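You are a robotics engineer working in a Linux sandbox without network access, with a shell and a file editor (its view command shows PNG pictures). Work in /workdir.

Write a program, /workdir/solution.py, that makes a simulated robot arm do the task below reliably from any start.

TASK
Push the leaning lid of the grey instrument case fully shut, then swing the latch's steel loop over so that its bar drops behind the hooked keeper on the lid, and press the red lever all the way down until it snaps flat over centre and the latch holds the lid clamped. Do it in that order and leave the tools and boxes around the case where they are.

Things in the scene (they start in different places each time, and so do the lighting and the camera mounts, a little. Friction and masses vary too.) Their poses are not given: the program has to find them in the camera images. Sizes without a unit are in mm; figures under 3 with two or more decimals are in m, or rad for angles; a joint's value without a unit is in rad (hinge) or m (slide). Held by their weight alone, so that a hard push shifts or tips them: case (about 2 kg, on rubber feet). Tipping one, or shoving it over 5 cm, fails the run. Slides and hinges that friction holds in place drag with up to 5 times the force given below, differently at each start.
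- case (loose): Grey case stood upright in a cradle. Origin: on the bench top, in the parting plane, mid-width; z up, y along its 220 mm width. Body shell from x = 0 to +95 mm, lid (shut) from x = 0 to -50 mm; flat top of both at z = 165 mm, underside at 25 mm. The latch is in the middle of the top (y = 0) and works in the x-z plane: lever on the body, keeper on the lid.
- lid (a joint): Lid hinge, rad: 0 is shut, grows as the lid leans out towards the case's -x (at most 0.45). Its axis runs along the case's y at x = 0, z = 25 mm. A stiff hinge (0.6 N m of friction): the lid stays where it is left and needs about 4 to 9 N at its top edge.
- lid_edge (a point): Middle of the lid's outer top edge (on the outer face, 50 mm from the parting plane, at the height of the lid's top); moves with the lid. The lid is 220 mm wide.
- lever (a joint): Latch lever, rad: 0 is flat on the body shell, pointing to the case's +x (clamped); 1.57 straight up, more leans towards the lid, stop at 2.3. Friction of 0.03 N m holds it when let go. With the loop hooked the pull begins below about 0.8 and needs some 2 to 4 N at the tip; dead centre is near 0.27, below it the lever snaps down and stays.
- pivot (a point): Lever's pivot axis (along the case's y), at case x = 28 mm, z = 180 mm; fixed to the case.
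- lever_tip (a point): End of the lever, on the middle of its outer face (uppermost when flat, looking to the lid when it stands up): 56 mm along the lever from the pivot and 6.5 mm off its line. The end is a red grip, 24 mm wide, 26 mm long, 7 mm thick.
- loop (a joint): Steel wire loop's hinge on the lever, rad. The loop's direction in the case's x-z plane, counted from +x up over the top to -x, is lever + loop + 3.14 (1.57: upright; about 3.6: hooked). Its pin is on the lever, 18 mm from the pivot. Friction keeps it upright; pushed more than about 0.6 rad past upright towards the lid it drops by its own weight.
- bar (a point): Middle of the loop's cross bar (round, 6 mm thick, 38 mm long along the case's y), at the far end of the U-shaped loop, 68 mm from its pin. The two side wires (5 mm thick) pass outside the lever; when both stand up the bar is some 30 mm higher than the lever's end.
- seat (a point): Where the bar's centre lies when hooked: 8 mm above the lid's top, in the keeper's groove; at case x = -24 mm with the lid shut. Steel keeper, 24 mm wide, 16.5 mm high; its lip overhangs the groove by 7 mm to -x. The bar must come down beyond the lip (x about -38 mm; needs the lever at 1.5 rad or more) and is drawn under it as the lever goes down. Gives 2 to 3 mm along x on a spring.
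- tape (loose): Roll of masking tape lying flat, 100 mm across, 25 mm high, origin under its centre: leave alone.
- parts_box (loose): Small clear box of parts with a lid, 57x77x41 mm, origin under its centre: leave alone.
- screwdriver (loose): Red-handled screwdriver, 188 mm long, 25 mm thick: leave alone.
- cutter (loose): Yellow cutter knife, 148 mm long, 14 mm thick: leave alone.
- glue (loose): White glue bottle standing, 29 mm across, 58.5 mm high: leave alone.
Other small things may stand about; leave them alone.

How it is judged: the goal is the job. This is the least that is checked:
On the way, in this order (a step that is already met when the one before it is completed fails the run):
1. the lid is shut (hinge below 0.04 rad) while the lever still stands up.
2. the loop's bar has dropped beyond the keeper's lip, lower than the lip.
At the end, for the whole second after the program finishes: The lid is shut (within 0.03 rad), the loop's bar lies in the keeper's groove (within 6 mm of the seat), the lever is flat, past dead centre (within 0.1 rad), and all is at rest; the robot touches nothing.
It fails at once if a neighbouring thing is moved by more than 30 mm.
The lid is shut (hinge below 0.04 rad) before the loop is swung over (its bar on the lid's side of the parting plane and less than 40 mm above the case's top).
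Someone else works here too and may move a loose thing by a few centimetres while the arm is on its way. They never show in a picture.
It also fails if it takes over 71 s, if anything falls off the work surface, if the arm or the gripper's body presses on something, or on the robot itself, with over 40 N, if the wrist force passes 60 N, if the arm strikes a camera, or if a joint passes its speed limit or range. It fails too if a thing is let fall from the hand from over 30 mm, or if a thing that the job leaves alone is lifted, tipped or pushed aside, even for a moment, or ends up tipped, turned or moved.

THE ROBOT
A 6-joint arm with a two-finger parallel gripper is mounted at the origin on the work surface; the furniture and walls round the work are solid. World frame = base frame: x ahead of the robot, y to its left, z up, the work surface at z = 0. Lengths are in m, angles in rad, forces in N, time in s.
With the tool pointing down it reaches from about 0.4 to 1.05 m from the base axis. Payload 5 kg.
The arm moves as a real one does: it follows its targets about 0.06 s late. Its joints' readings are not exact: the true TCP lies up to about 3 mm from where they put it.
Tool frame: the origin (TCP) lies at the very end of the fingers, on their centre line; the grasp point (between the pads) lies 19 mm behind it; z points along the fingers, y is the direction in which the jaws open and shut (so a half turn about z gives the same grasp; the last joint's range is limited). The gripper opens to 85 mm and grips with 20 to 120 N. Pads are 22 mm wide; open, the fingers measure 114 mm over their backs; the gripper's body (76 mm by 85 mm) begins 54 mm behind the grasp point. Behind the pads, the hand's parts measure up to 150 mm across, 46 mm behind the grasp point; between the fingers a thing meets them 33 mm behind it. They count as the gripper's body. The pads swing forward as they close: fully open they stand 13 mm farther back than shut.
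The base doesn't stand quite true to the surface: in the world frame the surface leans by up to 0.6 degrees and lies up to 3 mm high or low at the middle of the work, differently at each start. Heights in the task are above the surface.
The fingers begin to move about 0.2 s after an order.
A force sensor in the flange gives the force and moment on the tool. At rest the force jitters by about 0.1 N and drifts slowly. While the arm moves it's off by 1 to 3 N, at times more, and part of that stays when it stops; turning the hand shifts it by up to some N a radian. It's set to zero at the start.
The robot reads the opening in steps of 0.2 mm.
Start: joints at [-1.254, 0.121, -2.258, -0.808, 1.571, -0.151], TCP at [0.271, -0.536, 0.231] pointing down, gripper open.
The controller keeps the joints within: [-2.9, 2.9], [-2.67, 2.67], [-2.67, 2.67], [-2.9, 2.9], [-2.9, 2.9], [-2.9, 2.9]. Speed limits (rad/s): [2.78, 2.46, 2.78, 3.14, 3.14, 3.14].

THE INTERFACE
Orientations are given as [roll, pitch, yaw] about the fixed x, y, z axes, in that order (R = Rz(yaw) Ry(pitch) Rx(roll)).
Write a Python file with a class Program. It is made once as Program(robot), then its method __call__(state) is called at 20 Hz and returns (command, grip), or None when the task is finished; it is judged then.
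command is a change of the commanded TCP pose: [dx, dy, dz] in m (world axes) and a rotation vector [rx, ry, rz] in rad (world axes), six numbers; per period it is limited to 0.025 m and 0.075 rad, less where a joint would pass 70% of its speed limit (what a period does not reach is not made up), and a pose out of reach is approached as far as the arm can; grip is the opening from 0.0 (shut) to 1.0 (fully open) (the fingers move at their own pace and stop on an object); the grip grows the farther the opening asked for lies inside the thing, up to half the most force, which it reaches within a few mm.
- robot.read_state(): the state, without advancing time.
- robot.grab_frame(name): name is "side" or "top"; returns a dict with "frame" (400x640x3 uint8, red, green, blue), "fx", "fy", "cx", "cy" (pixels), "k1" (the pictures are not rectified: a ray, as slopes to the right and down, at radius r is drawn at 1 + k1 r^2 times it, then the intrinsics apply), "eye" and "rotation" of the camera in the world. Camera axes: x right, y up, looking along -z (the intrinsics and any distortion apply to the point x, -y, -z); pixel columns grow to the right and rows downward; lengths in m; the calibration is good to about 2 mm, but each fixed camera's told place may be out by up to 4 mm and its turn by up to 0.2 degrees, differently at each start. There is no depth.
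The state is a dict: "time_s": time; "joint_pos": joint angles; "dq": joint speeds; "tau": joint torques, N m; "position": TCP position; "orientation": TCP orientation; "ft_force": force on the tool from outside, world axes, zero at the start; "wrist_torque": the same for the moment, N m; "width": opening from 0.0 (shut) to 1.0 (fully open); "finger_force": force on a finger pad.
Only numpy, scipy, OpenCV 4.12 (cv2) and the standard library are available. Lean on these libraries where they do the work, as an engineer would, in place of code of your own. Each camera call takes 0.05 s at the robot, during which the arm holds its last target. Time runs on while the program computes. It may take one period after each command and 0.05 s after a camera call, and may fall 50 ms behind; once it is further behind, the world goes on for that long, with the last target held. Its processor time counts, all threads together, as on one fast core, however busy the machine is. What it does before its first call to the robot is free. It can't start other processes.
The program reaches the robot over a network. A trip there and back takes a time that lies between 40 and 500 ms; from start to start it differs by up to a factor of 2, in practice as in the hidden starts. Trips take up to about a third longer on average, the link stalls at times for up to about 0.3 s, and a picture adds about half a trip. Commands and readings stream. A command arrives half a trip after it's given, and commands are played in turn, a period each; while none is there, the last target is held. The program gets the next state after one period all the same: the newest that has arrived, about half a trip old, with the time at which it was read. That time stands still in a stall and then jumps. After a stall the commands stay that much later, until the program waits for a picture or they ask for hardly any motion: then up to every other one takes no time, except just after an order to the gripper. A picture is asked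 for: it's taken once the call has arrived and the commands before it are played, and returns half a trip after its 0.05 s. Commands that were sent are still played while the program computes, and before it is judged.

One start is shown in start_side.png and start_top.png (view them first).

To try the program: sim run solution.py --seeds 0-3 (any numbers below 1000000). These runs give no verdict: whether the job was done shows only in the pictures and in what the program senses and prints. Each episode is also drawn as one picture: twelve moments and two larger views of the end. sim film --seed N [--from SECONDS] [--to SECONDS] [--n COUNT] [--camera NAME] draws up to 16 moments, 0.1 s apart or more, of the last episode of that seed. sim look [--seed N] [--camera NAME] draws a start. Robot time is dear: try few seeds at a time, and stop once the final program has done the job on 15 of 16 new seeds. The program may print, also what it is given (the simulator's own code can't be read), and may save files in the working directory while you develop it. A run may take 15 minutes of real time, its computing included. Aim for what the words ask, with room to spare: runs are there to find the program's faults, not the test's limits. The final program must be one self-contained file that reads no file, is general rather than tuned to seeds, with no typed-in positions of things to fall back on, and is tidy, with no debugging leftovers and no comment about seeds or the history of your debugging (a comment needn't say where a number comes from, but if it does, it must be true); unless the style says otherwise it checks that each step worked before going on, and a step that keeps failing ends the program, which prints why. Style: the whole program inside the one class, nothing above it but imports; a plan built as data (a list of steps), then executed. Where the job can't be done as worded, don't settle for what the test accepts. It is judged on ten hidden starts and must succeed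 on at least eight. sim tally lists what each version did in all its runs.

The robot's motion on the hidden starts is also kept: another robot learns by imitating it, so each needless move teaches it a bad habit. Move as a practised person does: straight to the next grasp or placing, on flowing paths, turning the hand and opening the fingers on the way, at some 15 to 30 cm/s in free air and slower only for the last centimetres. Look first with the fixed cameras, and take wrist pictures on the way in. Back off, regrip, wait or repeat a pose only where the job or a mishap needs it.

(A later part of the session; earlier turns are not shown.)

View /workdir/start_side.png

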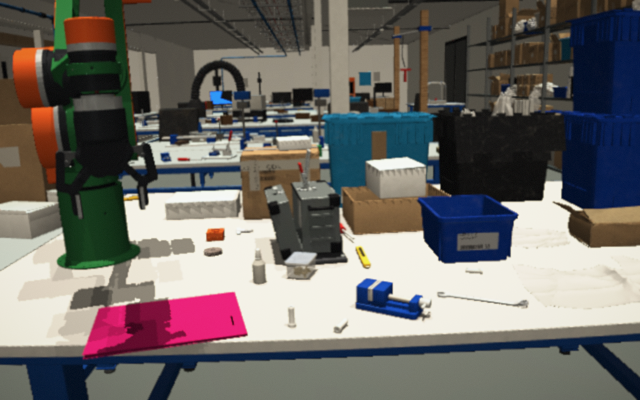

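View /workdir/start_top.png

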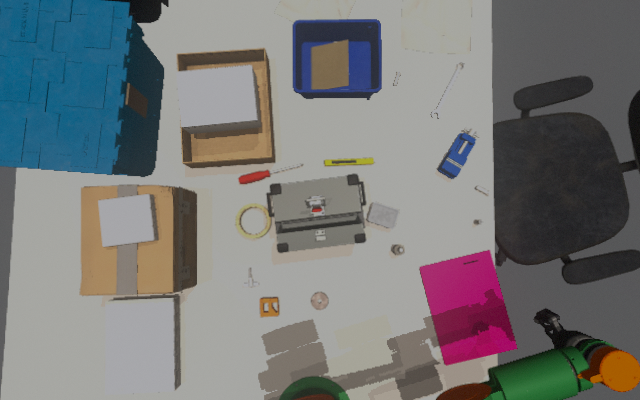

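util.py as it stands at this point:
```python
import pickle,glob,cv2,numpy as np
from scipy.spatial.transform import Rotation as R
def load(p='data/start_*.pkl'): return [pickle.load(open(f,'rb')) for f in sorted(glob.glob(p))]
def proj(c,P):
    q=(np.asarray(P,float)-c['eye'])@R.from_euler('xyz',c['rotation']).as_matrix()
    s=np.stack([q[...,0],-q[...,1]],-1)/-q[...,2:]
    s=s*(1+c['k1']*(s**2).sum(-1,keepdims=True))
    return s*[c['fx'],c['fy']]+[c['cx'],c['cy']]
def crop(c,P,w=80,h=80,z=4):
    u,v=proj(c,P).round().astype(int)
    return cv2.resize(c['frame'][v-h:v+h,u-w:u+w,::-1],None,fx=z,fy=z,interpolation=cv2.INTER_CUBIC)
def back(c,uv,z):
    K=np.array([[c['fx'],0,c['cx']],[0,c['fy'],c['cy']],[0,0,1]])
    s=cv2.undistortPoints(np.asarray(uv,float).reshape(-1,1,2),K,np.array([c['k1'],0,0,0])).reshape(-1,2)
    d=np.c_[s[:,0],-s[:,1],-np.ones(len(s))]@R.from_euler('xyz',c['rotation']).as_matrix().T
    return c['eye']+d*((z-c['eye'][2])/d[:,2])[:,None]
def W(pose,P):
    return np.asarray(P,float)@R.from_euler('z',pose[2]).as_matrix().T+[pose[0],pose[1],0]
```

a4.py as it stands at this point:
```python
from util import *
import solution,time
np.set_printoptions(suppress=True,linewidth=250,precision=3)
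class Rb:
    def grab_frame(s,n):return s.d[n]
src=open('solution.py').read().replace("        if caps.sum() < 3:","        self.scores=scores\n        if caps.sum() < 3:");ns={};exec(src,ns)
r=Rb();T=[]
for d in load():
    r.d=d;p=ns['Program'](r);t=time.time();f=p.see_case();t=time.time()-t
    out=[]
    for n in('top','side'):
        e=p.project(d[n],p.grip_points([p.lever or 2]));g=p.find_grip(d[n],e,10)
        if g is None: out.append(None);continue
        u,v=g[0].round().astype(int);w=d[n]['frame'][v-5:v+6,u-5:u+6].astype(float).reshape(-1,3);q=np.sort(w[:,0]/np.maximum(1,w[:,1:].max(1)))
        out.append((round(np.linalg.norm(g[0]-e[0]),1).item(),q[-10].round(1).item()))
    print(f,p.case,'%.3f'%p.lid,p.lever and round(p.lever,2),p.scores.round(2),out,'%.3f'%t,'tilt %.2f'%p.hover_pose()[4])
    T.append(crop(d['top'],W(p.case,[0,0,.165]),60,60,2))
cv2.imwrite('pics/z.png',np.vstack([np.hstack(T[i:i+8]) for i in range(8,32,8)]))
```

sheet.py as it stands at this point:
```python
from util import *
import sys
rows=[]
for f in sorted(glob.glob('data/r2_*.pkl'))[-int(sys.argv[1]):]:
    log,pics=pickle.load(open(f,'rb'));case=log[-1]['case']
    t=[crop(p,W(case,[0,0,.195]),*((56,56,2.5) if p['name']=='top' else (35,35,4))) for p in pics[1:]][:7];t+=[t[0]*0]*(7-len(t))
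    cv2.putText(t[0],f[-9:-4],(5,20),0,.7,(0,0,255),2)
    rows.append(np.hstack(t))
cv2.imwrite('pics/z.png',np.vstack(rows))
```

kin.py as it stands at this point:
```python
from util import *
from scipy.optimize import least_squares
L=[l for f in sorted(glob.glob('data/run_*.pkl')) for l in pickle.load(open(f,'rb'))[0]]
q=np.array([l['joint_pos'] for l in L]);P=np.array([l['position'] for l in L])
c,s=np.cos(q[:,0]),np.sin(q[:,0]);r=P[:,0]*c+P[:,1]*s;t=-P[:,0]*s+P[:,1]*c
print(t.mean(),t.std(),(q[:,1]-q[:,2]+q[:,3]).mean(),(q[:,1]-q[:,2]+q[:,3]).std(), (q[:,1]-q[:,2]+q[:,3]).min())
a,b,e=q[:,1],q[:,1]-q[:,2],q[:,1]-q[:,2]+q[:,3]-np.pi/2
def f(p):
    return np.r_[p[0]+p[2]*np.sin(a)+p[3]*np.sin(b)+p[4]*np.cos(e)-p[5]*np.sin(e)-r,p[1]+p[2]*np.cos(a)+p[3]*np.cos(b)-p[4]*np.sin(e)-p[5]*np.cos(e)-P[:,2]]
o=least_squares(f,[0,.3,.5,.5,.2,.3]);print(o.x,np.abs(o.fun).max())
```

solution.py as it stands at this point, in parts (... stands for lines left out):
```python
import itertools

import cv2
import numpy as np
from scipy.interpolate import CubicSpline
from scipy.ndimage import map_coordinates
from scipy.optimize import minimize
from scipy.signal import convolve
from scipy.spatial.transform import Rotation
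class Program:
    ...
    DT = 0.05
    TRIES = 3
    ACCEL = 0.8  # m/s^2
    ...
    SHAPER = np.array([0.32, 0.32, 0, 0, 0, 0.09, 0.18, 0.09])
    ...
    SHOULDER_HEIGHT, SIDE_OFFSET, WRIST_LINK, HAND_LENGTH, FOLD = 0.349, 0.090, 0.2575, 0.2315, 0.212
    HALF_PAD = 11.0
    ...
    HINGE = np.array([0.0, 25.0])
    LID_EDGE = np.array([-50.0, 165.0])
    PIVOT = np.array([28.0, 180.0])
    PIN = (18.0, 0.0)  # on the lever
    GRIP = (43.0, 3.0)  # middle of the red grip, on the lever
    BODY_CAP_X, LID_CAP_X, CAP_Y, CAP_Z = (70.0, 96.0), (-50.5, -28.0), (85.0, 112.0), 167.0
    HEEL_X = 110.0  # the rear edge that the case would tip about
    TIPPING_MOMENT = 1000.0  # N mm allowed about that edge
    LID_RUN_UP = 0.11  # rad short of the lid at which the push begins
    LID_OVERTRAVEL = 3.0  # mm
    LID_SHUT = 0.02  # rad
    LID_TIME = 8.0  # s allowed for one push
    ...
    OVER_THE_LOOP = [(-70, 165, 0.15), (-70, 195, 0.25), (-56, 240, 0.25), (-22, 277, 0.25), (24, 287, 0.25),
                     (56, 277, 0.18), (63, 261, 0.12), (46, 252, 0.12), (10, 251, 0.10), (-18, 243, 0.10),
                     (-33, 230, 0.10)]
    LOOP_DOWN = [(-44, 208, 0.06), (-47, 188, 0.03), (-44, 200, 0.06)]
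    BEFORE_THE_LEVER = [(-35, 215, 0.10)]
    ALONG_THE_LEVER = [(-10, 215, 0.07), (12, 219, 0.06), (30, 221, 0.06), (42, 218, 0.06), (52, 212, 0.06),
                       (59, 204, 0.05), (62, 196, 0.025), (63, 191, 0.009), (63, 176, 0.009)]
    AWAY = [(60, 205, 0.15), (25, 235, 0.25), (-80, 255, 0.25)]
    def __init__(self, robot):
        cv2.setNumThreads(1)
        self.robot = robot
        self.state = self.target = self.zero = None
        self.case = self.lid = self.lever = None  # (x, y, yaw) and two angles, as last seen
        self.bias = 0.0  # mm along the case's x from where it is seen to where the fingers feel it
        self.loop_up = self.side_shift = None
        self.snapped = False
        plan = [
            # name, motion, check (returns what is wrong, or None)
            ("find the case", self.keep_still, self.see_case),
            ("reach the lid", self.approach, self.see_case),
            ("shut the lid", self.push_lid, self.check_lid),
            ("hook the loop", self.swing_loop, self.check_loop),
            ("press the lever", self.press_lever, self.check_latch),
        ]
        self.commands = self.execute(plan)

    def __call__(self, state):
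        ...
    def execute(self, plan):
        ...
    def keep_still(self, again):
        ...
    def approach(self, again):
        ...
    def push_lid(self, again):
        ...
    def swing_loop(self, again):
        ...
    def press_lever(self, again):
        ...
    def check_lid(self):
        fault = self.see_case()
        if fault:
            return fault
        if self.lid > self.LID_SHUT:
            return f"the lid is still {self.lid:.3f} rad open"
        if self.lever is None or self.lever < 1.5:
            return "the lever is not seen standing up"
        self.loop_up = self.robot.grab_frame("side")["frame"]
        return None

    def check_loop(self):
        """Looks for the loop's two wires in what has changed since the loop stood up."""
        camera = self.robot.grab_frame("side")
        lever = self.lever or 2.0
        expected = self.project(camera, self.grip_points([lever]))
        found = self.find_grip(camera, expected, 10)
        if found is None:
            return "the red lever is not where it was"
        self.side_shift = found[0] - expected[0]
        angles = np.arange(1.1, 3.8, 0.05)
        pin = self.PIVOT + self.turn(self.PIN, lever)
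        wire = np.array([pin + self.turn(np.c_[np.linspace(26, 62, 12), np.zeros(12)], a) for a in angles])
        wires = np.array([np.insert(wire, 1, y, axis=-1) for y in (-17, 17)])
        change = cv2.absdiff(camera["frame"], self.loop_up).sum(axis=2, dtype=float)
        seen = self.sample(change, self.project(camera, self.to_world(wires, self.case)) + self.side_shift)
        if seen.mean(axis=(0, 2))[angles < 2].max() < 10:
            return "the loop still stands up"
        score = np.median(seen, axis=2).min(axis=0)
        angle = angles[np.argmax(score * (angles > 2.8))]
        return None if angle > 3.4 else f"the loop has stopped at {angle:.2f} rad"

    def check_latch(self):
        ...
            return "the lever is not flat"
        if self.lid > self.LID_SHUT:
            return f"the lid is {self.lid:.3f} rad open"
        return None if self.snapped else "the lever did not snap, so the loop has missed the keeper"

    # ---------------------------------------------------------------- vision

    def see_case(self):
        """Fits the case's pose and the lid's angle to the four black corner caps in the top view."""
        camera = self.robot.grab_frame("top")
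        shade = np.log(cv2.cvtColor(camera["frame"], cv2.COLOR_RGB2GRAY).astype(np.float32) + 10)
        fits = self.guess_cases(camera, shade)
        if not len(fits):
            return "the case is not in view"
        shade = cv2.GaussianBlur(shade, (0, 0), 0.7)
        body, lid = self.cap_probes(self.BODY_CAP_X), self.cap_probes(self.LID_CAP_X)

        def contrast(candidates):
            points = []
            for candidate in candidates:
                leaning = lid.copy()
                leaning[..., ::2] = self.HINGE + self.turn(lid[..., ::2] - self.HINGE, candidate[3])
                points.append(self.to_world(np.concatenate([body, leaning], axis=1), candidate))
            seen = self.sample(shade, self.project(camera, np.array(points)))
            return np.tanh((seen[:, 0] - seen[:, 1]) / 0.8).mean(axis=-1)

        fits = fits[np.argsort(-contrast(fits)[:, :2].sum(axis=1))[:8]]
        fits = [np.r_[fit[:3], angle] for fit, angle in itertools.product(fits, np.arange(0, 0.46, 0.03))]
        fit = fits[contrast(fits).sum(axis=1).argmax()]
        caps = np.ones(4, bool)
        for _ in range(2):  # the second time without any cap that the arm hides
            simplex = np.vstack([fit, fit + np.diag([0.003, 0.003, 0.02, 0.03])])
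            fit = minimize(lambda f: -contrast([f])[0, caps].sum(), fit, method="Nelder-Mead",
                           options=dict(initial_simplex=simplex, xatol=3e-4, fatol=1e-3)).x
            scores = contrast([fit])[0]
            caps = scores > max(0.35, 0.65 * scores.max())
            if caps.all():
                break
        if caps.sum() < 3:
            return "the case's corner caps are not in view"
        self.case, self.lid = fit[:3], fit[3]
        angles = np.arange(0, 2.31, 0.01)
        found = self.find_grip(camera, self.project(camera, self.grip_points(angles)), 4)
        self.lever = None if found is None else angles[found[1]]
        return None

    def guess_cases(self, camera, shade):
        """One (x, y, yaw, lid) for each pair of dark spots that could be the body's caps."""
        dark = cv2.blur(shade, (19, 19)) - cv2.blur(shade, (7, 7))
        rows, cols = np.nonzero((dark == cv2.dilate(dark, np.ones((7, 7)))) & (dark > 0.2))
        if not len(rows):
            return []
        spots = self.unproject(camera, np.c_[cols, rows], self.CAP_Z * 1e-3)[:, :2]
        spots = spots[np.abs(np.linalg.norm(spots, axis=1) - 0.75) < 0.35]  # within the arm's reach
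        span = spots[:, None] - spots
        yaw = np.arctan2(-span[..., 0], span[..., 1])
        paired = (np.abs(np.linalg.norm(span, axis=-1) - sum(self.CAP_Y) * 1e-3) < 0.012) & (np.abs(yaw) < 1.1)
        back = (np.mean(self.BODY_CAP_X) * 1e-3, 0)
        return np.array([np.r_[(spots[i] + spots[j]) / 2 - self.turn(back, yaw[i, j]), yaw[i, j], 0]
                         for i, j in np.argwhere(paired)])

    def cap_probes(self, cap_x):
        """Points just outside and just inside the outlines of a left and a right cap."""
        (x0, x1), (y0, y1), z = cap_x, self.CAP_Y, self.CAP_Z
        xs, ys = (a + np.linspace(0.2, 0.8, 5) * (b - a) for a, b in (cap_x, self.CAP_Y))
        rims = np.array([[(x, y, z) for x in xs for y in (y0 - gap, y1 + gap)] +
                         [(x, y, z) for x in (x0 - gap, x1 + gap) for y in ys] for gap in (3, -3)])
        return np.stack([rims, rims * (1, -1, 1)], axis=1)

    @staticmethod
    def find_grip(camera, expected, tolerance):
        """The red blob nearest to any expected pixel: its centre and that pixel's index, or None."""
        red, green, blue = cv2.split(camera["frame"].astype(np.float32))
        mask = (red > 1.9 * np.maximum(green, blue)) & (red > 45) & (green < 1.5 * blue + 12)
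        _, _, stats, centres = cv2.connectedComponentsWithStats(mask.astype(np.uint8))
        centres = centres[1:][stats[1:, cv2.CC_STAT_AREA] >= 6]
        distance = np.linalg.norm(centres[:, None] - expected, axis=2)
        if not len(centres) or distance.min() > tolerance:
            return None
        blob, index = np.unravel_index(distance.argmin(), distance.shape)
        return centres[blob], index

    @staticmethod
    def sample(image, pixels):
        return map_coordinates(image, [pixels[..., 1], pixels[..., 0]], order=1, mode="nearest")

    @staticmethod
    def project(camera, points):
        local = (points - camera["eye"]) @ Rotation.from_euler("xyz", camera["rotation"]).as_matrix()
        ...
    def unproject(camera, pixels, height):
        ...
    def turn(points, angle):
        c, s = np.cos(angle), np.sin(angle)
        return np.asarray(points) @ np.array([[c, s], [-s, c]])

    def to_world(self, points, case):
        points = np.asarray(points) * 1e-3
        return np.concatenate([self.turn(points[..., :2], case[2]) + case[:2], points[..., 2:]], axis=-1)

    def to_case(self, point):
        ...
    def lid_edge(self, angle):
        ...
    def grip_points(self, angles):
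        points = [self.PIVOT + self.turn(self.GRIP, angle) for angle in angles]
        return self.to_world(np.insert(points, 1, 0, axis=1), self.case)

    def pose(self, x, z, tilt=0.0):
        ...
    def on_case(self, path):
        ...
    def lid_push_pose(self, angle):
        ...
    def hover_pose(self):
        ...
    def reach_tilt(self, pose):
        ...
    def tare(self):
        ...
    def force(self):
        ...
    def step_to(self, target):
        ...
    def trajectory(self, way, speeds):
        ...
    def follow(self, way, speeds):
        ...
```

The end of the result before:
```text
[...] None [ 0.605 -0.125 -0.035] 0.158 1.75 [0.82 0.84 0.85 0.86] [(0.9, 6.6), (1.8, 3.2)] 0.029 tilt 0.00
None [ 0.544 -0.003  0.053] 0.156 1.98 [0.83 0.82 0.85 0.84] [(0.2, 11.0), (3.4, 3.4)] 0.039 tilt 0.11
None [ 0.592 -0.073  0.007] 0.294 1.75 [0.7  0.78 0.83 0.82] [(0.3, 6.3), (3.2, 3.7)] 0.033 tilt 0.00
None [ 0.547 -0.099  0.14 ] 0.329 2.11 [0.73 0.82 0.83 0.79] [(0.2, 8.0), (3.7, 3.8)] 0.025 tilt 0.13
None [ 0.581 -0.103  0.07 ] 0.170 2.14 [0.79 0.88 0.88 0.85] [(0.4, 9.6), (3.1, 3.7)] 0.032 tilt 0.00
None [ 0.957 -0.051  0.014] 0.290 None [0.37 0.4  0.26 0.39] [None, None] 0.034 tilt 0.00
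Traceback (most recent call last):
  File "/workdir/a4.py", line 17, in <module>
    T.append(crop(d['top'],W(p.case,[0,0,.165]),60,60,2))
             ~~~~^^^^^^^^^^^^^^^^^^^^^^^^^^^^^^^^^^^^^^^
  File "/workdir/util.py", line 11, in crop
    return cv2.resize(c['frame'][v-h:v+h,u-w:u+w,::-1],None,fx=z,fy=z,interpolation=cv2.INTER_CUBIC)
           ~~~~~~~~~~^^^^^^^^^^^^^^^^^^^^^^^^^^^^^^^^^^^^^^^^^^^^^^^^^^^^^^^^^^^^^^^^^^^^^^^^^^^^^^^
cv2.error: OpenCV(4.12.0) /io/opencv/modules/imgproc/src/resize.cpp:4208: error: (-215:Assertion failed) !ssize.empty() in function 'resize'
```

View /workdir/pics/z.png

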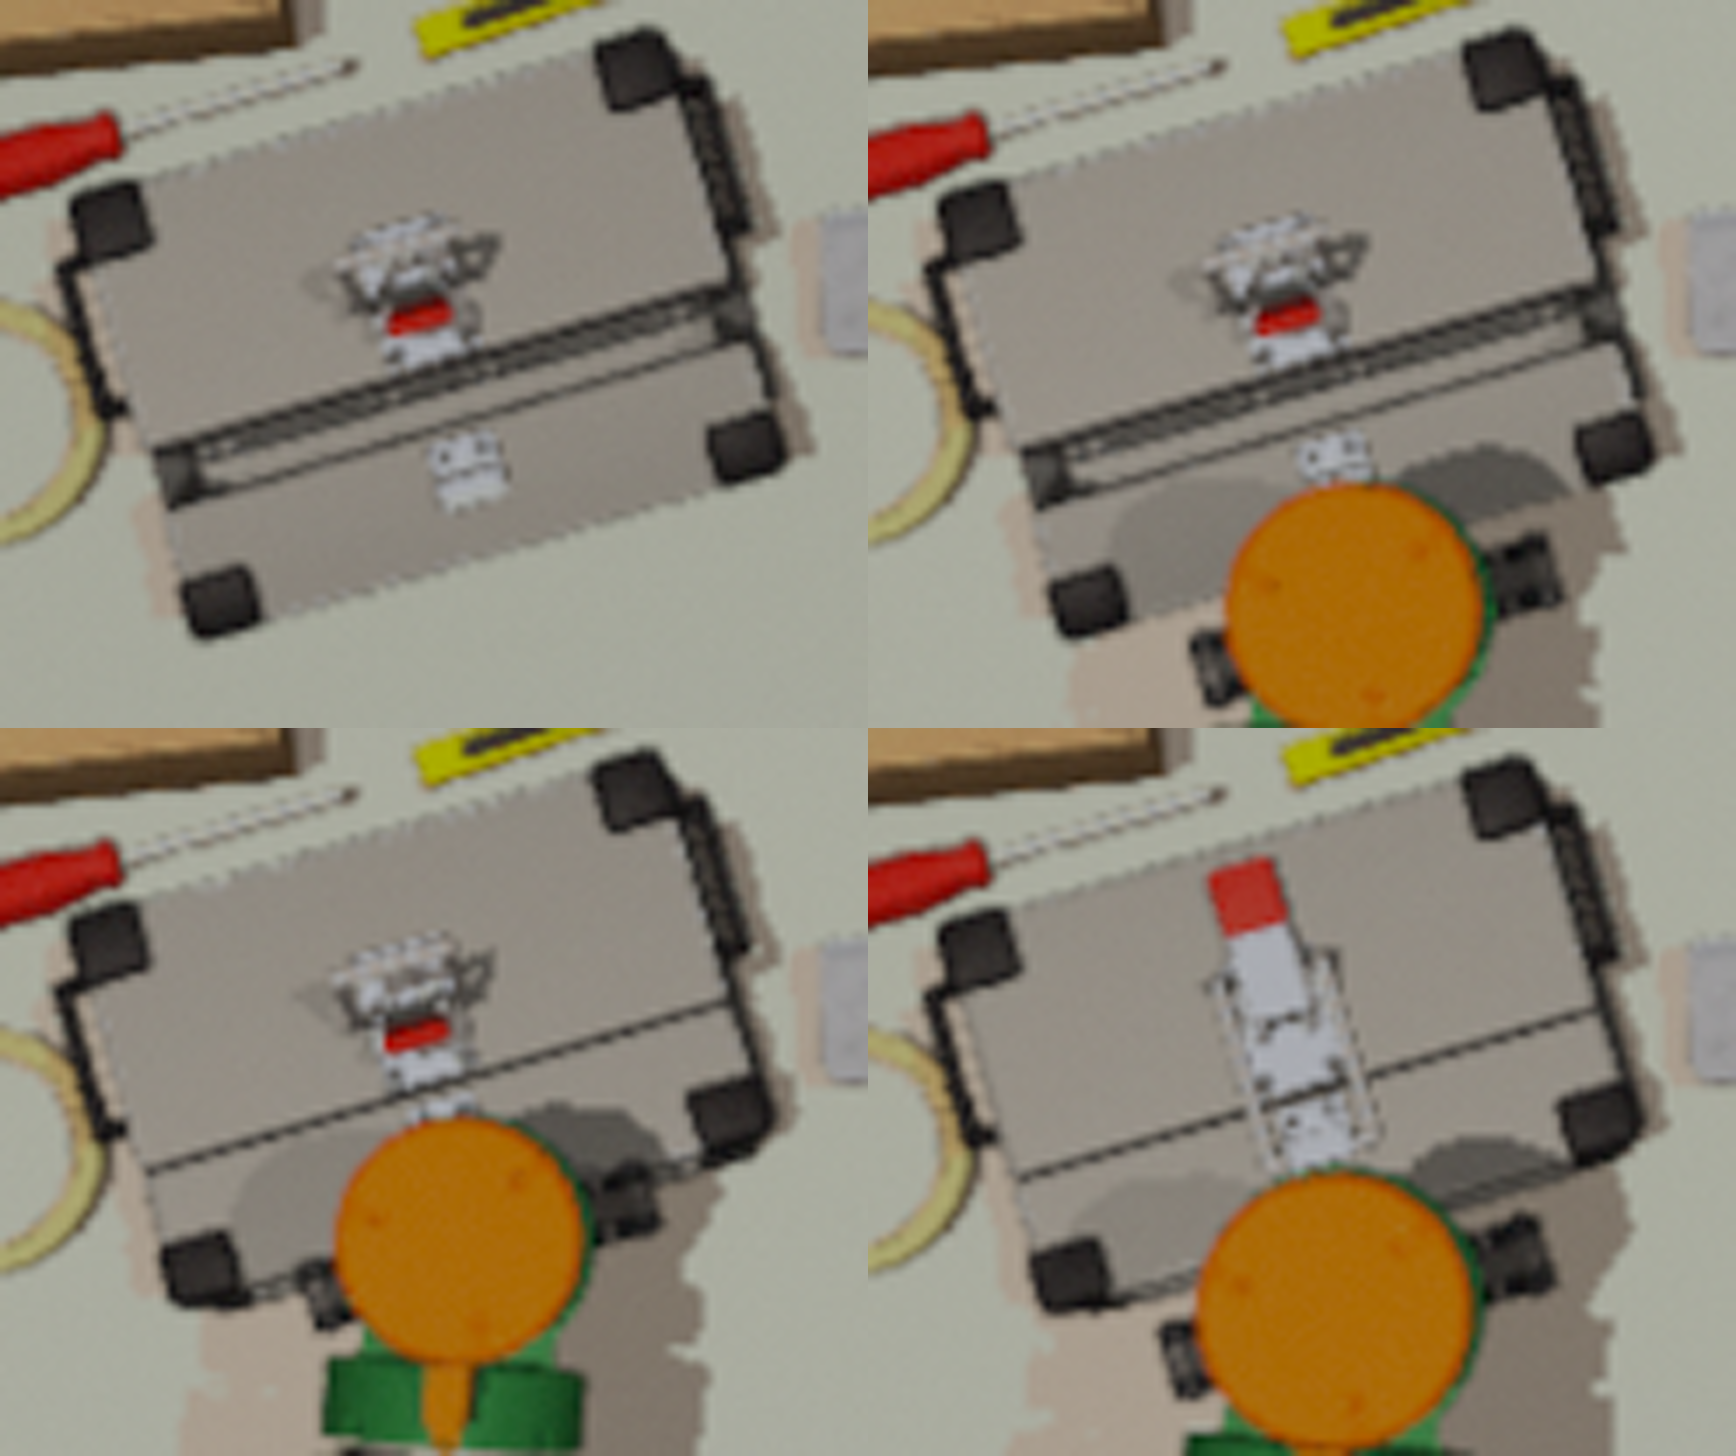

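```bash
cd /workdir; python3 -c "
from util import *
D=load();f=lambda d:cv2.resize(d['top']['frame'][...,::-1],None,fx=1.5,fy=1.5)
cv2.imwrite('pics/z.png',np.vstack([np.hstack([f(D[20]),f(D[11])]),np.hstack([crop(D[i]['top'],[.57,-.05,.16],80,60,6) for i in (20,11)])]))
t=[crop(d['top'],[.57,-.04,.16],80,60,2) for d in D[8:]];cv2.imwrite('pics/z2.png',np.vstack([np.hstack(t[i:i+6]) for i in range(0,24,6)]))"
```

View /workdir/pics/z.png

View /workdir/pics/z2.png

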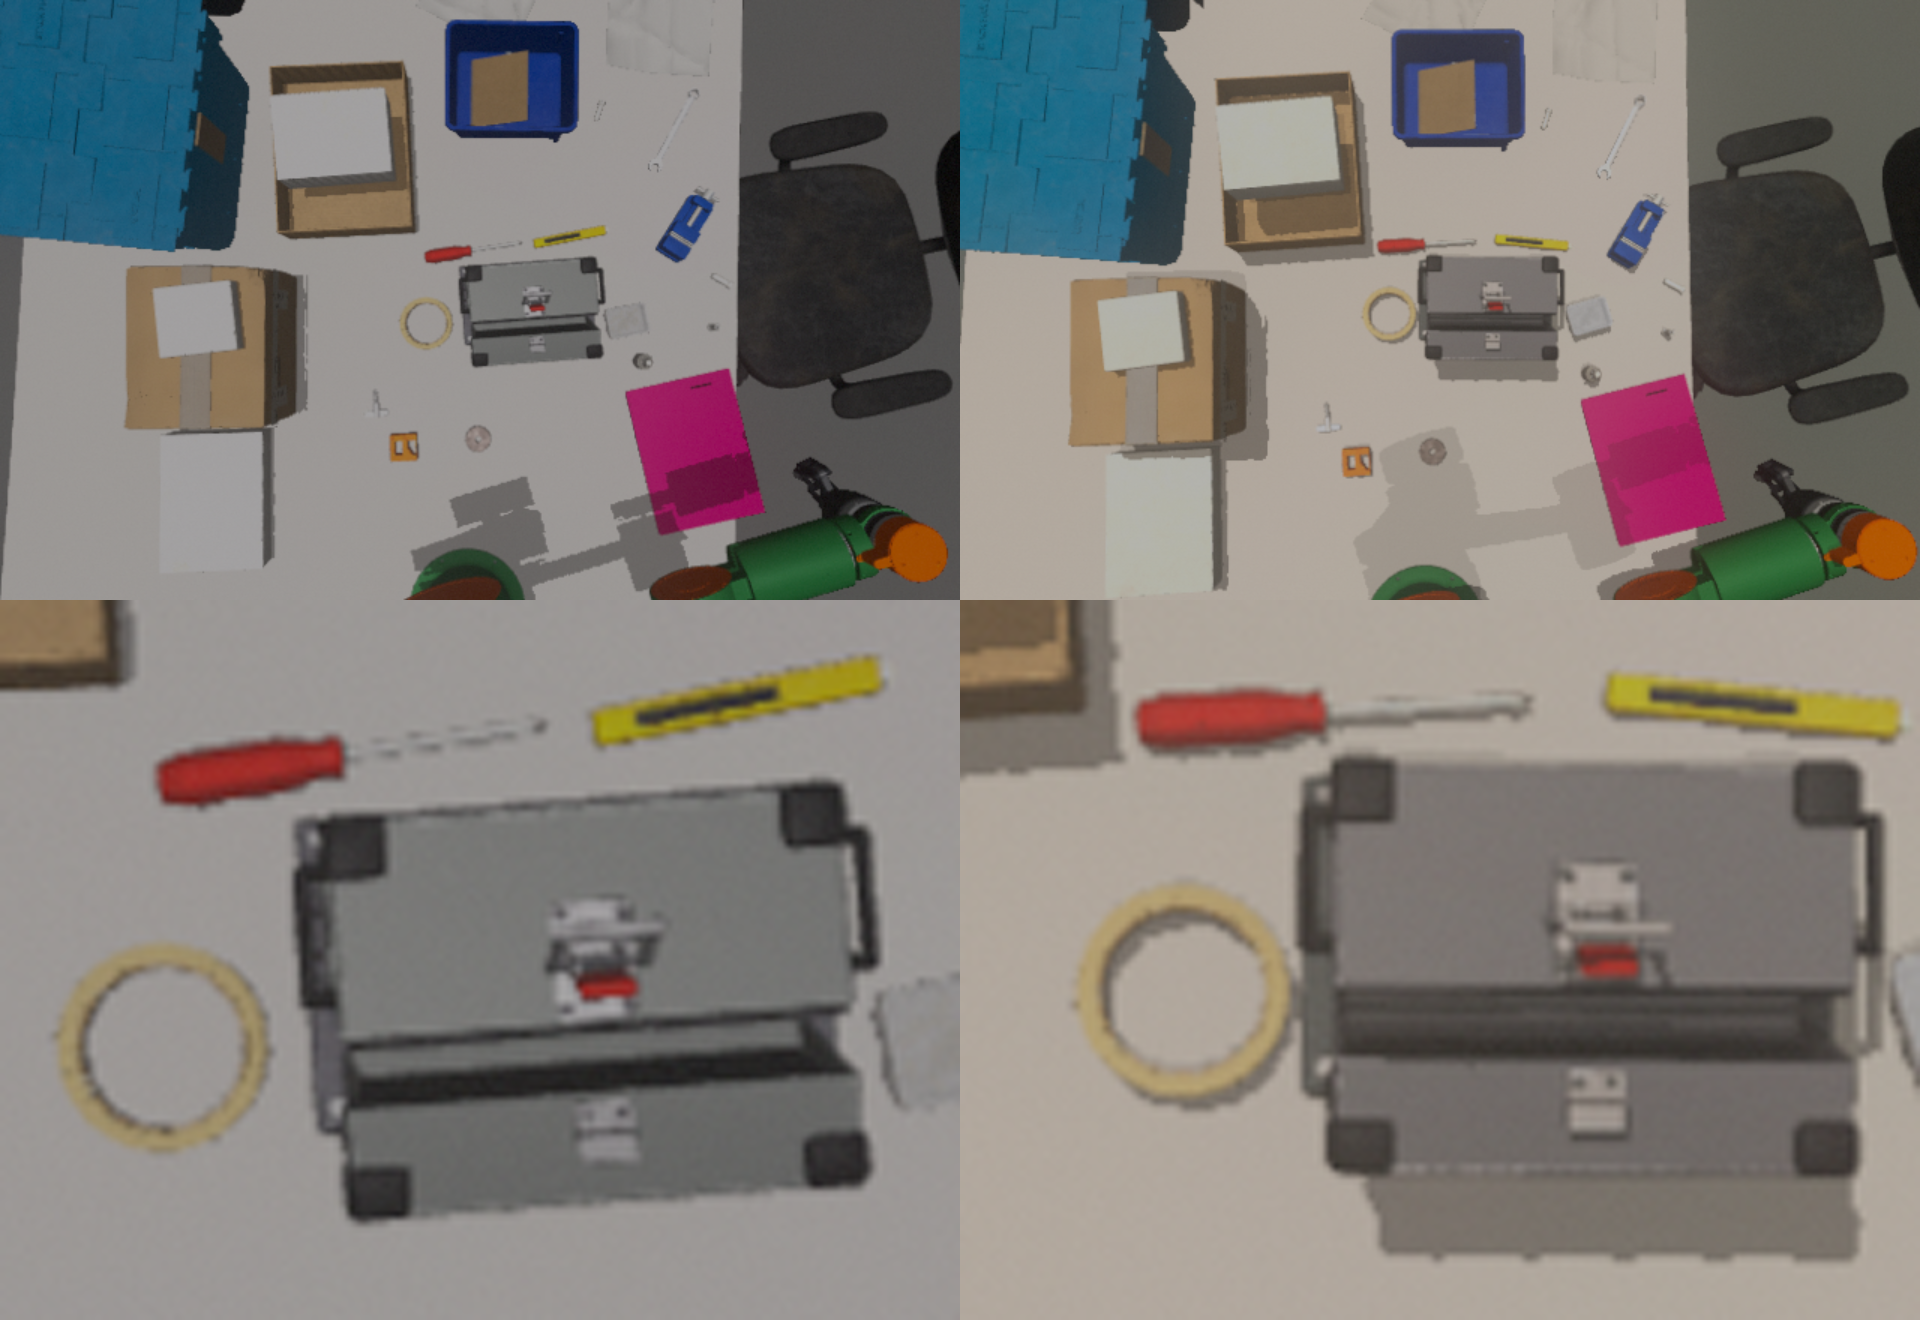

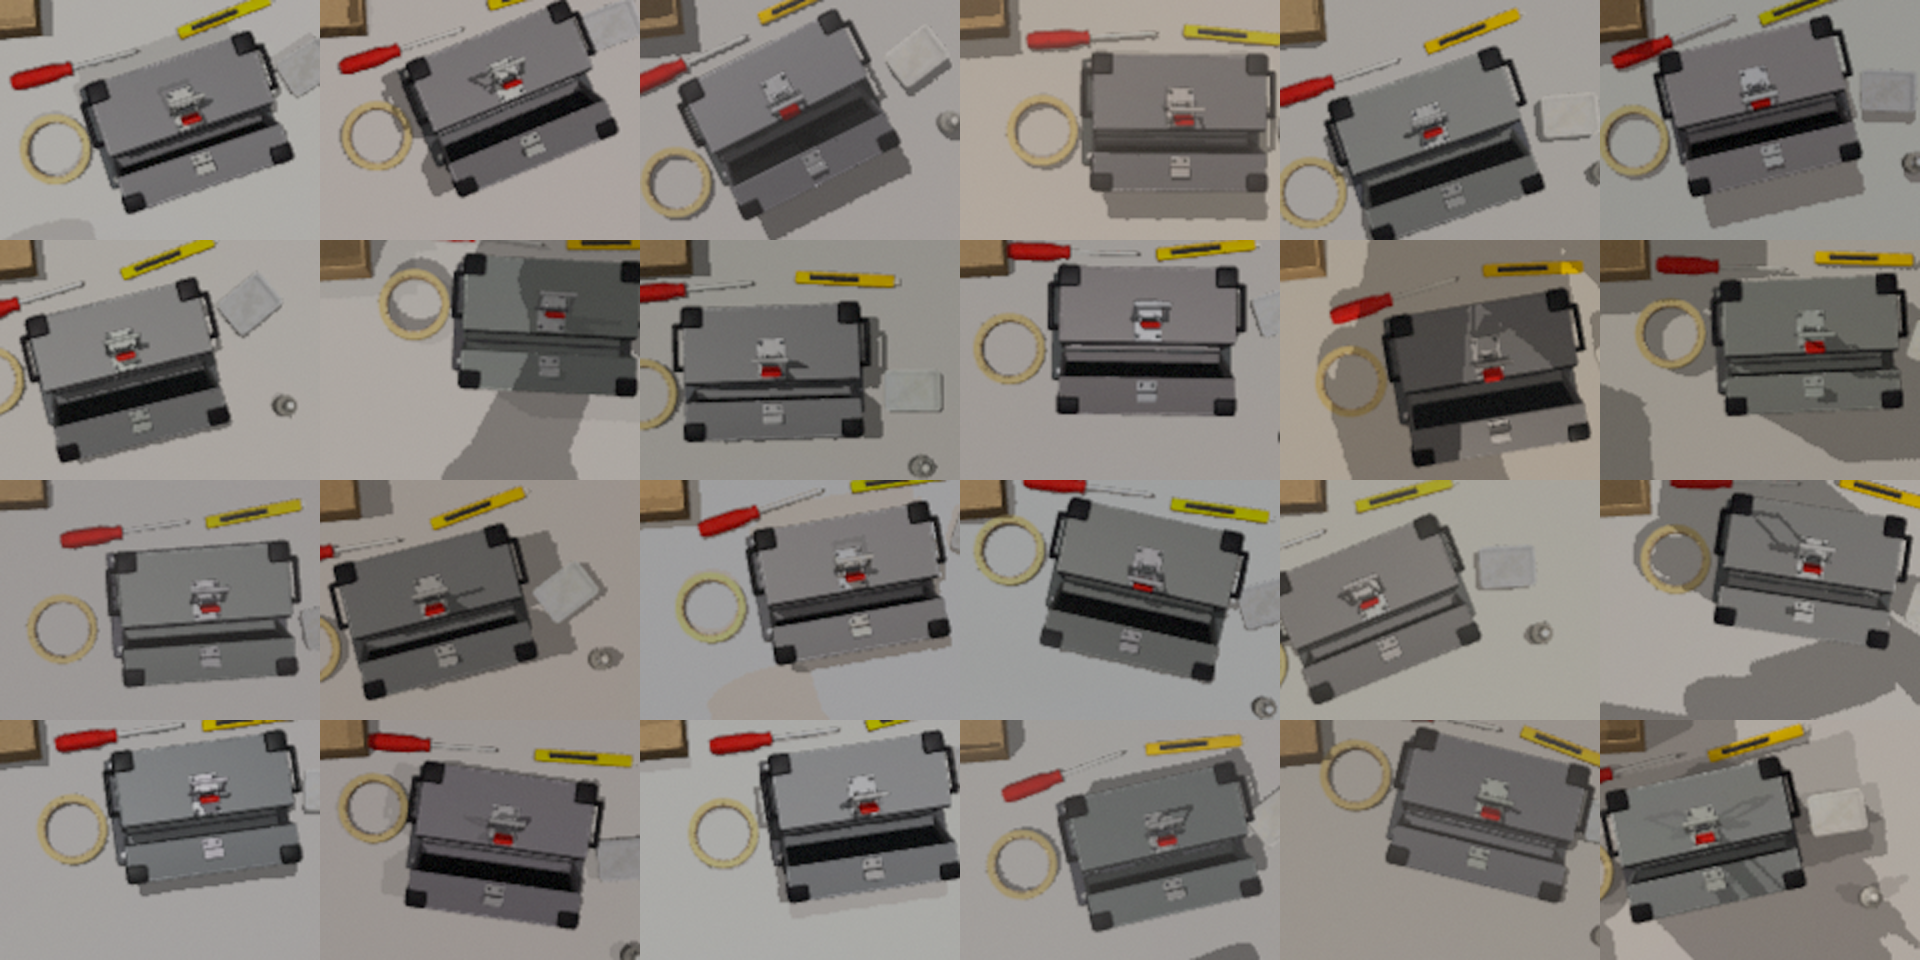

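```bash
cd /workdir; python3 - <<'E'
s=open('solution.py').read()
a=s.index("    def see_case");b=s.index("    @staticmethod\n    def find_grip")
s=s[:a]+'''    def see_case(self):
        """Fits the case's pose and the lid's angle to the four black corner caps in the top view."""
        camera = self.robot.grab_frame("top")
        value = cv2.cvtColor(camera["frame"], cv2.COLOR_RGB2HSV)[..., 2].astype(np.float32)
        haze = np.percentile(value[::4, ::4], 0.5)
        shade = np.log(np.maximum(value - haze, 0) + 20)
        fits = self.guess_cases(camera, shade)
        if not len(fits):
            return "the case is not in view"
        shade = cv2.GaussianBlur(shade, (0, 0), 0.7)

        def contrast(candidates):
            seen = self.sample(shade, self.cap_pixels(camera, np.atleast_2d(candidates), self.probes))
            outside, inside = np.split(seen, 2, axis=-1)
            return np.tanh((outside - inside) / 0.8).mean(axis=-1)

        fit = fits[contrast(fits).sum(axis=1).argmax()]
        caps = np.ones(4, bool)
        for _ in range(2):  # the second time without any cap that the arm hides
            simplex = np.vstack([fit, fit + np.diag([0.003, 0.003, 0.02, 0.03])])
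            fit = minimize(lambda f: -contrast(f)[0, caps].sum(), fit, method="Nelder-Mead",
                           options=dict(initial_simplex=simplex, xatol=3e-4, fatol=1e-3)).x
            scores = contrast(fit)[0]
            caps = scores > max(0.3, 0.65 * scores.max())
            if caps.all():
                break
        if caps.sum() < 3:
            return "the case's corner caps are not in view"
        self.case, self.lid = fit[:3], fit[3]
        angles = np.arange(0, 2.31, 0.01)
        found = self.find_grip(camera, self.project(camera, self.grip_points(angles)), 4)
        self.lever = None if found is None else angles[found[1]]
        return None

    def guess_cases(self, camera, shade):
        """Takes each dark spot for a cap of the body; returns the likeliest (x, y, yaw, lid)."""
        dark = np.minimum(cv2.blur(shade, (19, 19)) - cv2.blur(shade, (7, 7)), 1.0)
        rows, cols = np.nonzero((dark == cv2.dilate(dark, np.ones((5, 5)))) & (dark > 0.2))
        if not len(rows):
            return []
        spots = self.unproject(camera, np.c_[cols, rows], self.CAP_Z * 1e-3)[:, :2]
        spots = spots[np.abs(np.linalg.norm(spots, axis=1) - 0.75) < 0.35]  # within the arm's reach
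        centres = self.probes.mean(axis=1, keepdims=True)
        yaw = np.arange(-1.0, 1.01, 0.04)
        origins = spots[:, None, None] - self.turn(centres[:2, :, :2] * 1e-3, yaw)
        fits = np.zeros(origins.shape[:-1] + (4,))
        fits[..., :2], fits[..., 2] = origins, yaw
        fits = fits.reshape(-1, 4)

        def darkness(candidates):
            return self.sample(dark, self.cap_pixels(camera, candidates, centres))[..., 0]

        fits = fits[np.argsort(-darkness(fits)[:, :2].min(axis=1))[:400]]
        fits = (fits[:, None] + np.outer(np.arange(0, 0.46, 0.03), (0, 0, 0, 1))).reshape(-1, 4)
        return fits[np.argsort(-np.sqrt(np.maximum(darkness(fits), 0)).sum(axis=1))[:300]]

    def cap_probes(self):
        """For each cap (the body's two, then the lid's), points just outside its outline, then just inside."""
        (y0, y1), z = self.CAP_Y, self.CAP_Z
        probes = []
        for x0, x1 in (self.BODY_CAP_X, self.LID_CAP_X):
            along = np.linspace(0.2, 0.8, 5)
            points = []
            for gap in (3, -3):
                points += [(x, y, z) for x in x0 + along * (x1 - x0) for y in (y0 - gap, y1 + gap)]
                points += [(x, y, z) for x in (x0 - gap, x1 + gap) for y in y0 + along * (y1 - y0)]
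            probes += [points, np.multiply(points, (1, -1, 1))]
        return np.array(probes)

    def cap_pixels(self, camera, fits, probes):
        """Where points on the four caps appear, for each (x, y, yaw, lid)."""
        points = np.repeat(probes[None], len(fits), axis=0)
        fits = fits[:, None, None]
        points[:, 2:, :, ::2] = self.HINGE + self.turn(probes[2:, :, ::2] - self.HINGE, fits[..., 3])
        return self.project(camera, self.to_world(points, fits))

'''+s[b:]
s=s.replace('''        c, s = np.cos(angle), np.sin(angle)
        return np.asarray(points) @ np.array([[c, s], [-s, c]])''','''        turned = (np.asarray(points) @ (1, 1j)) * np.exp(1j * angle)
        return np.stack([turned.real, turned.imag], axis=-1)''')
s=s.replace("case[2]) + case[:2], points[..., 2:]]","case[..., 2]) + case[..., :2], points[..., 2:]]")
s=s.replace("import itertools\n\n","")
s=s.replace("        self.snapped = False\n","        self.snapped = False\n        self.probes = self.cap_probes()\n")
s=s.replace('''        points = [self.PIVOT + self.turn(self.GRIP, angle) for angle in angles]
''','''        points = self.PIVOT + self.turn(self.GRIP, np.array(angles))
''')
s=s.replace("wire = np.array([pin + self.turn(np.c_[np.linspace(26, 62, 12), np.zeros(12)], a) for a in angles])","wire = pin + self.turn(np.c_[np.linspace(26, 62, 12), np.zeros(12)], angles[:, None])")
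s=s.replace("dark = np.minimum(cv2.blur(shade, (19, 19)) - cv2.blur(shade, (7, 7)), 1.0)","dark = cv2.blur(shade, (19, 19)) - cv2.blur(shade, (7, 7))")
s=s.replace('''        if self.lever is None or self.lever < 1.5:
            return "the lever is not seen standing up"''','''        if self.lever is not None and self.lever < 1.5:
            return "the lever no longer stands up"''')
s=s.replace("red > 1.9 *","red > 1.8 *")
open('solution.py','w').write(s)
E
sed -i '/T.append/d;/imwrite/d' a4.py; cat >> a4.py <<'E'
print('in-run frames')
for f in sorted(glob.glob('data/r2_*.pkl'))[4:]:
    log,pics=pickle.load(open(f,'rb'));o=[]
    for c in pics:
        if c['name']=='top':
            r.d={'top':c};p=ns['Program'](r);e=p.see_case();o.append((e,round(p.lid,3).item(),round(p.scores.min(),2).item(),round(np.abs(p.case-log[c['i']]['case']).max()*1e3)))
    print(o)
for f in glob.glob('data/run_*.pkl'):
    for d in pickle.load(open(f,'rb'))[1]:
        r.d=d;p=ns['Program'](r);print(p.see_case(),p.case,p.lid,p.scores)
E
python3 a4.py
```

```text
None [ 0.558 -0.073 -0.367] 0.207 2.11 [0.86 0.86 0.88 0.89] [(0.1, 10.0), (3.3, 4.5)] 0.048 tilt 0.06
None [0.572 0.055 0.402] 0.338 2.01 [0.89 0.89 0.88 0.9 ] [(0.1, 8.5), (2.5, 5.0)] 0.041 tilt 0.06
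None [ 0.54  -0.088  0.075] 0.320 1.99 [0.71 0.79 0.86 0.87] [(0.2, 8.6), (1.5, 4.0)] 0.041 tilt 0.16
None [ 0.608 -0.108  0.382] 0.152 2.05 [0.85 0.89 0.9  0.89] [(0.7, 8.6), (1.5, 5.4)] 0.039 tilt 0.00
None [0.536 0.003 0.001] 0.330 1.87 [0.74 0.78 0.86 0.85] [(0.2, 8.1), (2.0, 4.1)] 0.043 tilt 0.21
None [ 0.549 -0.029  0.392] 0.253 2.07 [0.82 0.83 0.84 0.85] [(0.1, 10.9), (2.7, 3.5)] 0.043 tilt 0.10
None [ 0.575 -0.036 -0.438] 0.218 1.88 [0.8  0.81 0.84 0.83] [(0.4, 7.4), (2.8, 4.0)] 0.046 tilt 0.00
None [0.551 0.058 0.337] 0.217 1.79 [0.72 0.63 0.7  0.69] [(0.2, 3.1), (2.2, 4.8)] 0.044 tilt 0.10
None [ 0.558 -0.079  0.324] 0.178 1.91 [0.72 0.81 0.82 0.83] [(0.4, 9.5), (3.4, 5.7)] 0.041 tilt 0.00
None [ 0.597 -0.082  0.411] 0.294 1.77 [0.74 0.83 0.85 0.85] [(0.3, 7.9), (1.5, 6.2)] 0.043 tilt 0.00
None [ 0.576 -0.025  0.433] 0.342 2.15 [0.75 0.75 0.75 0.72] [(0.3, 3.4), (2.7, 2.7)] 0.038 tilt 0.01
None [ 0.559 -0.115 -0.001] 0.199 1.99 [0.54 0.57 0.58 0.57] [(0.5, 2.8), (0.4, 4.2)] 0.039 tilt 0.02
None [ 0.538 -0.035  0.317] 0.312 1.77 [0.86 0.87 0.89 0.9 ] [(0.1, 5.8), (1.4, 5.0)] 0.040 tilt 0.18
None [ 0.585 -0.041  0.211] 0.290 2.14 [0.81 0.84 0.85 0.85] [(0.1, 11.4), (1.3, 4.7)] 0.042 tilt 0.00
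None [0.557 0.002 0.209] 0.323 1.76 [0.8  0.81 0.87 0.86] [(0.2, 5.0), (0.6, 4.6)] 0.044 tilt 0.13
None [ 0.605 -0.125 -0.034] 0.158 1.75 [0.88 0.89 0.9  0.9 ] [(0.9, 6.6), (1.5, 3.2)] 0.038 tilt 0.00
None [ 0.544 -0.003  0.054] 0.156 1.98 [0.87 0.86 0.89 0.88] [(0.2, 11.0), (3.4, 3.4)] 0.040 tilt 0.11
None [ 0.592 -0.073  0.007] 0.294 1.75 [0.72 0.8  0.84 0.84] [(0.2, 6.3), (3.2, 3.7)] 0.043 tilt 0.00
None [ 0.547 -0.1    0.14 ] 0.331 2.12 [0.8  0.87 0.87 0.85] [(0.1, 8.0), (3.8, 3.8)] 0.034 tilt 0.13
None [ 0.582 -0.103  0.07 ] 0.171 2.14 [0.87 0.93 0.93 0.91] [(0.4, 9.6), (3.0, 3.7)] 0.040 tilt 0.00
None [ 0.545 -0.099  0.099] 0.183 1.79 [0.65 0.73 0.73 0.72] [(0.6, 3.4), (4.2, 4.2)] 0.041 tilt 0.07
None [0.549 0.014 0.234] 0.206 1.98 [0.86 0.85 0.87 0.85] [(0.2, 12.4), (1.0, 3.9)] 0.039 tilt 0.11
None [ 0.583 -0.104  0.183] 0.187 1.85 [0.82 0.87 0.88 0.88] [(0.1, 6.4), (3.5, 4.5)] 0.042 tilt 0.00
None [ 0.584 -0.065 -0.218] 0.332 2.23 [0.86 0.87 0.7  0.82] [(0.4, 7.3), (3.8, 3.5)] 0.040 tilt 0.03
None [0.547 0.038 0.401] 0.159 1.77 [0.72 0.68 0.7  0.72] [(0.3, 3.3), (1.8, 5.4)] 0.043 tilt 0.08
None [ 0.598 -0.099 -0.127] 0.162 1.91 [0.87 0.92 0.93 0.9 ] [(0.6, 7.4), (2.2, 3.6)] 0.038 tilt 0.00
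None [ 0.599 -0.101  0.104] 0.159 1.78 [0.76 0.79 0.72 0.78] [(0.5, 5.9), (1.9, 3.8)] 0.042 tilt 0.00
None [ 0.562 -0.064 -0.123] 0.302 2.0 [0.8  0.81 0.85 0.85] [(0.1, 10.4), (3.0, 5.0)] 0.042 tilt 0.10
None [ 0.599 -0.122  0.139] 0.321 1.95 [0.73 0.8  0.85 0.88] [(0.1, 10.6), (3.0, 3.8)] 0.042 tilt 0.00
None [ 0.553 -0.097  0.215] 0.205 1.89 [0.65 0.62 0.72 0.73] [(0.2, 3.3), (1.1, 4.1)] 0.037 tilt 0.04
None [ 0.593 -0.098 -0.262] 0.199 2.06 [0.57 0.59 0.59 0.55] [(0.2, 2.9), (2.7, 5.9)] 0.039 tilt 0.00
None [0.559 0.028 0.234] 0.165 1.94 [0.91 0.91 0.94 0.92] [(0.3, 7.3), (2.9, 4.0)] 0.036 tilt 0.05
in-run frames
[(None, 0.152, 0.8500000238418579, 0), (None, 0.152, 0.8600000143051147, 0), (None, 0.004, 0.8799999952316284, 1), (None, 0.003, 0.8700000047683716, 1), (None, 0.002, 0.8700000047683716, 0)]
[(None, 0.207, 0.8600000143051147, 0), (None, 0.206, 0.8600000143051147, 0), (None, 0.001, 0.8700000047683716, 0), (None, 0.001, 0.8600000143051147, 0), (None, 0.001, 0.8600000143051147, 0)]
[(None, 0.32, 0.7099999785423279, 0), (None, 0.32, 0.7300000190734863, 0), (None, 0.001, 0.7300000190734863, 0), (None, 0.001, 0.7300000190734863, 0), (None, -0.003, 0.7300000190734863, 0)]
[(None, 0.338, 0.8799999952316284, 0), (None, 0.337, 0.8799999952316284, 0), (None, 0.012, 0.8999999761581421, 0), (None, 0.011, 0.8899999856948853, 1), (None, 0.001, 0.8799999952316284, 0)]
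[(None, 0.253, 0.8199999928474426, 0), (None, 0.252, 0.8199999928474426, 0), (None, -0.005, 0.8299999833106995, 0), (None, -0.005, 0.8299999833106995, 0)]
[(None, 0.217, 0.6299999952316284, 0), (None, 0.218, 0.6600000262260437, 0), (None, 0.006, 0.6000000238418579, 0), (None, 0.007, 0.6200000047683716, 0)]
[(None, 0.218, 0.800000011920929, 0), (None, 0.218, 0.8100000023841858, 0), (None, 0.003, 0.800000011920929, 0), (None, -0.001, 0.8100000023841858, 0)]
[(None, 0.33, 0.7400000095367432, 0), (None, 0.331, 0.75, 0), (None, 0.162, 0.75, 0), (None, 0.163, 0.75, 0), (None, -0.005, 0.7400000095367432, 0), (None, -0.009, 0.7400000095367432, 0)]
[(None, 0.144, 0.7900000214576721, 0), (None, 0.145, 0.800000011920929, 0), (None, 0.011, 0.7400000095367432, 0), (None, 0.005, 0.7699999809265137, 0)]
[(None, 0.324, 0.8199999928474426, 0), (None, 0.324, 0.8299999833106995, 0), (None, 0.009, 0.699999988079071, 0), (None, 0.009, 0.7699999809265137, 0)]
None [ 0.549 -0.029  0.392] 0.2526326950006997 [0.821 0.831 0.843 0.85 ]
None [ 0.549 -0.029  0.392] 0.2530388264769194 [0.821 0.829 0.847 0.85 ]
None [ 0.549 -0.029  0.392] 0.20564762082316035 [0.825 0.833 0.846 0.847]
None [ 0.549 -0.029  0.392] 0.18081598200917595 [0.821 0.832 0.841 0.839]
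None [ 0.549 -0.029  0.392] 0.18123220731586598 [ 0.823  0.834 -0.006  0.845]
None [ 0.549 -0.029  0.393] 0.1891311308023234 [0.815 0.83  0.834 0.843]
None [ 0.549 -0.029  0.393] 0.19035820287980626 [0.824 0.828 0.828 0.837]
None [ 0.549 -0.029  0.391] 0.1911470407029409 [ 0.831  0.835 -0.015  0.841]
None [ 0.549 -0.029  0.392] 0.19034734801188266 [0.82  0.832 0.838 0.832]
```

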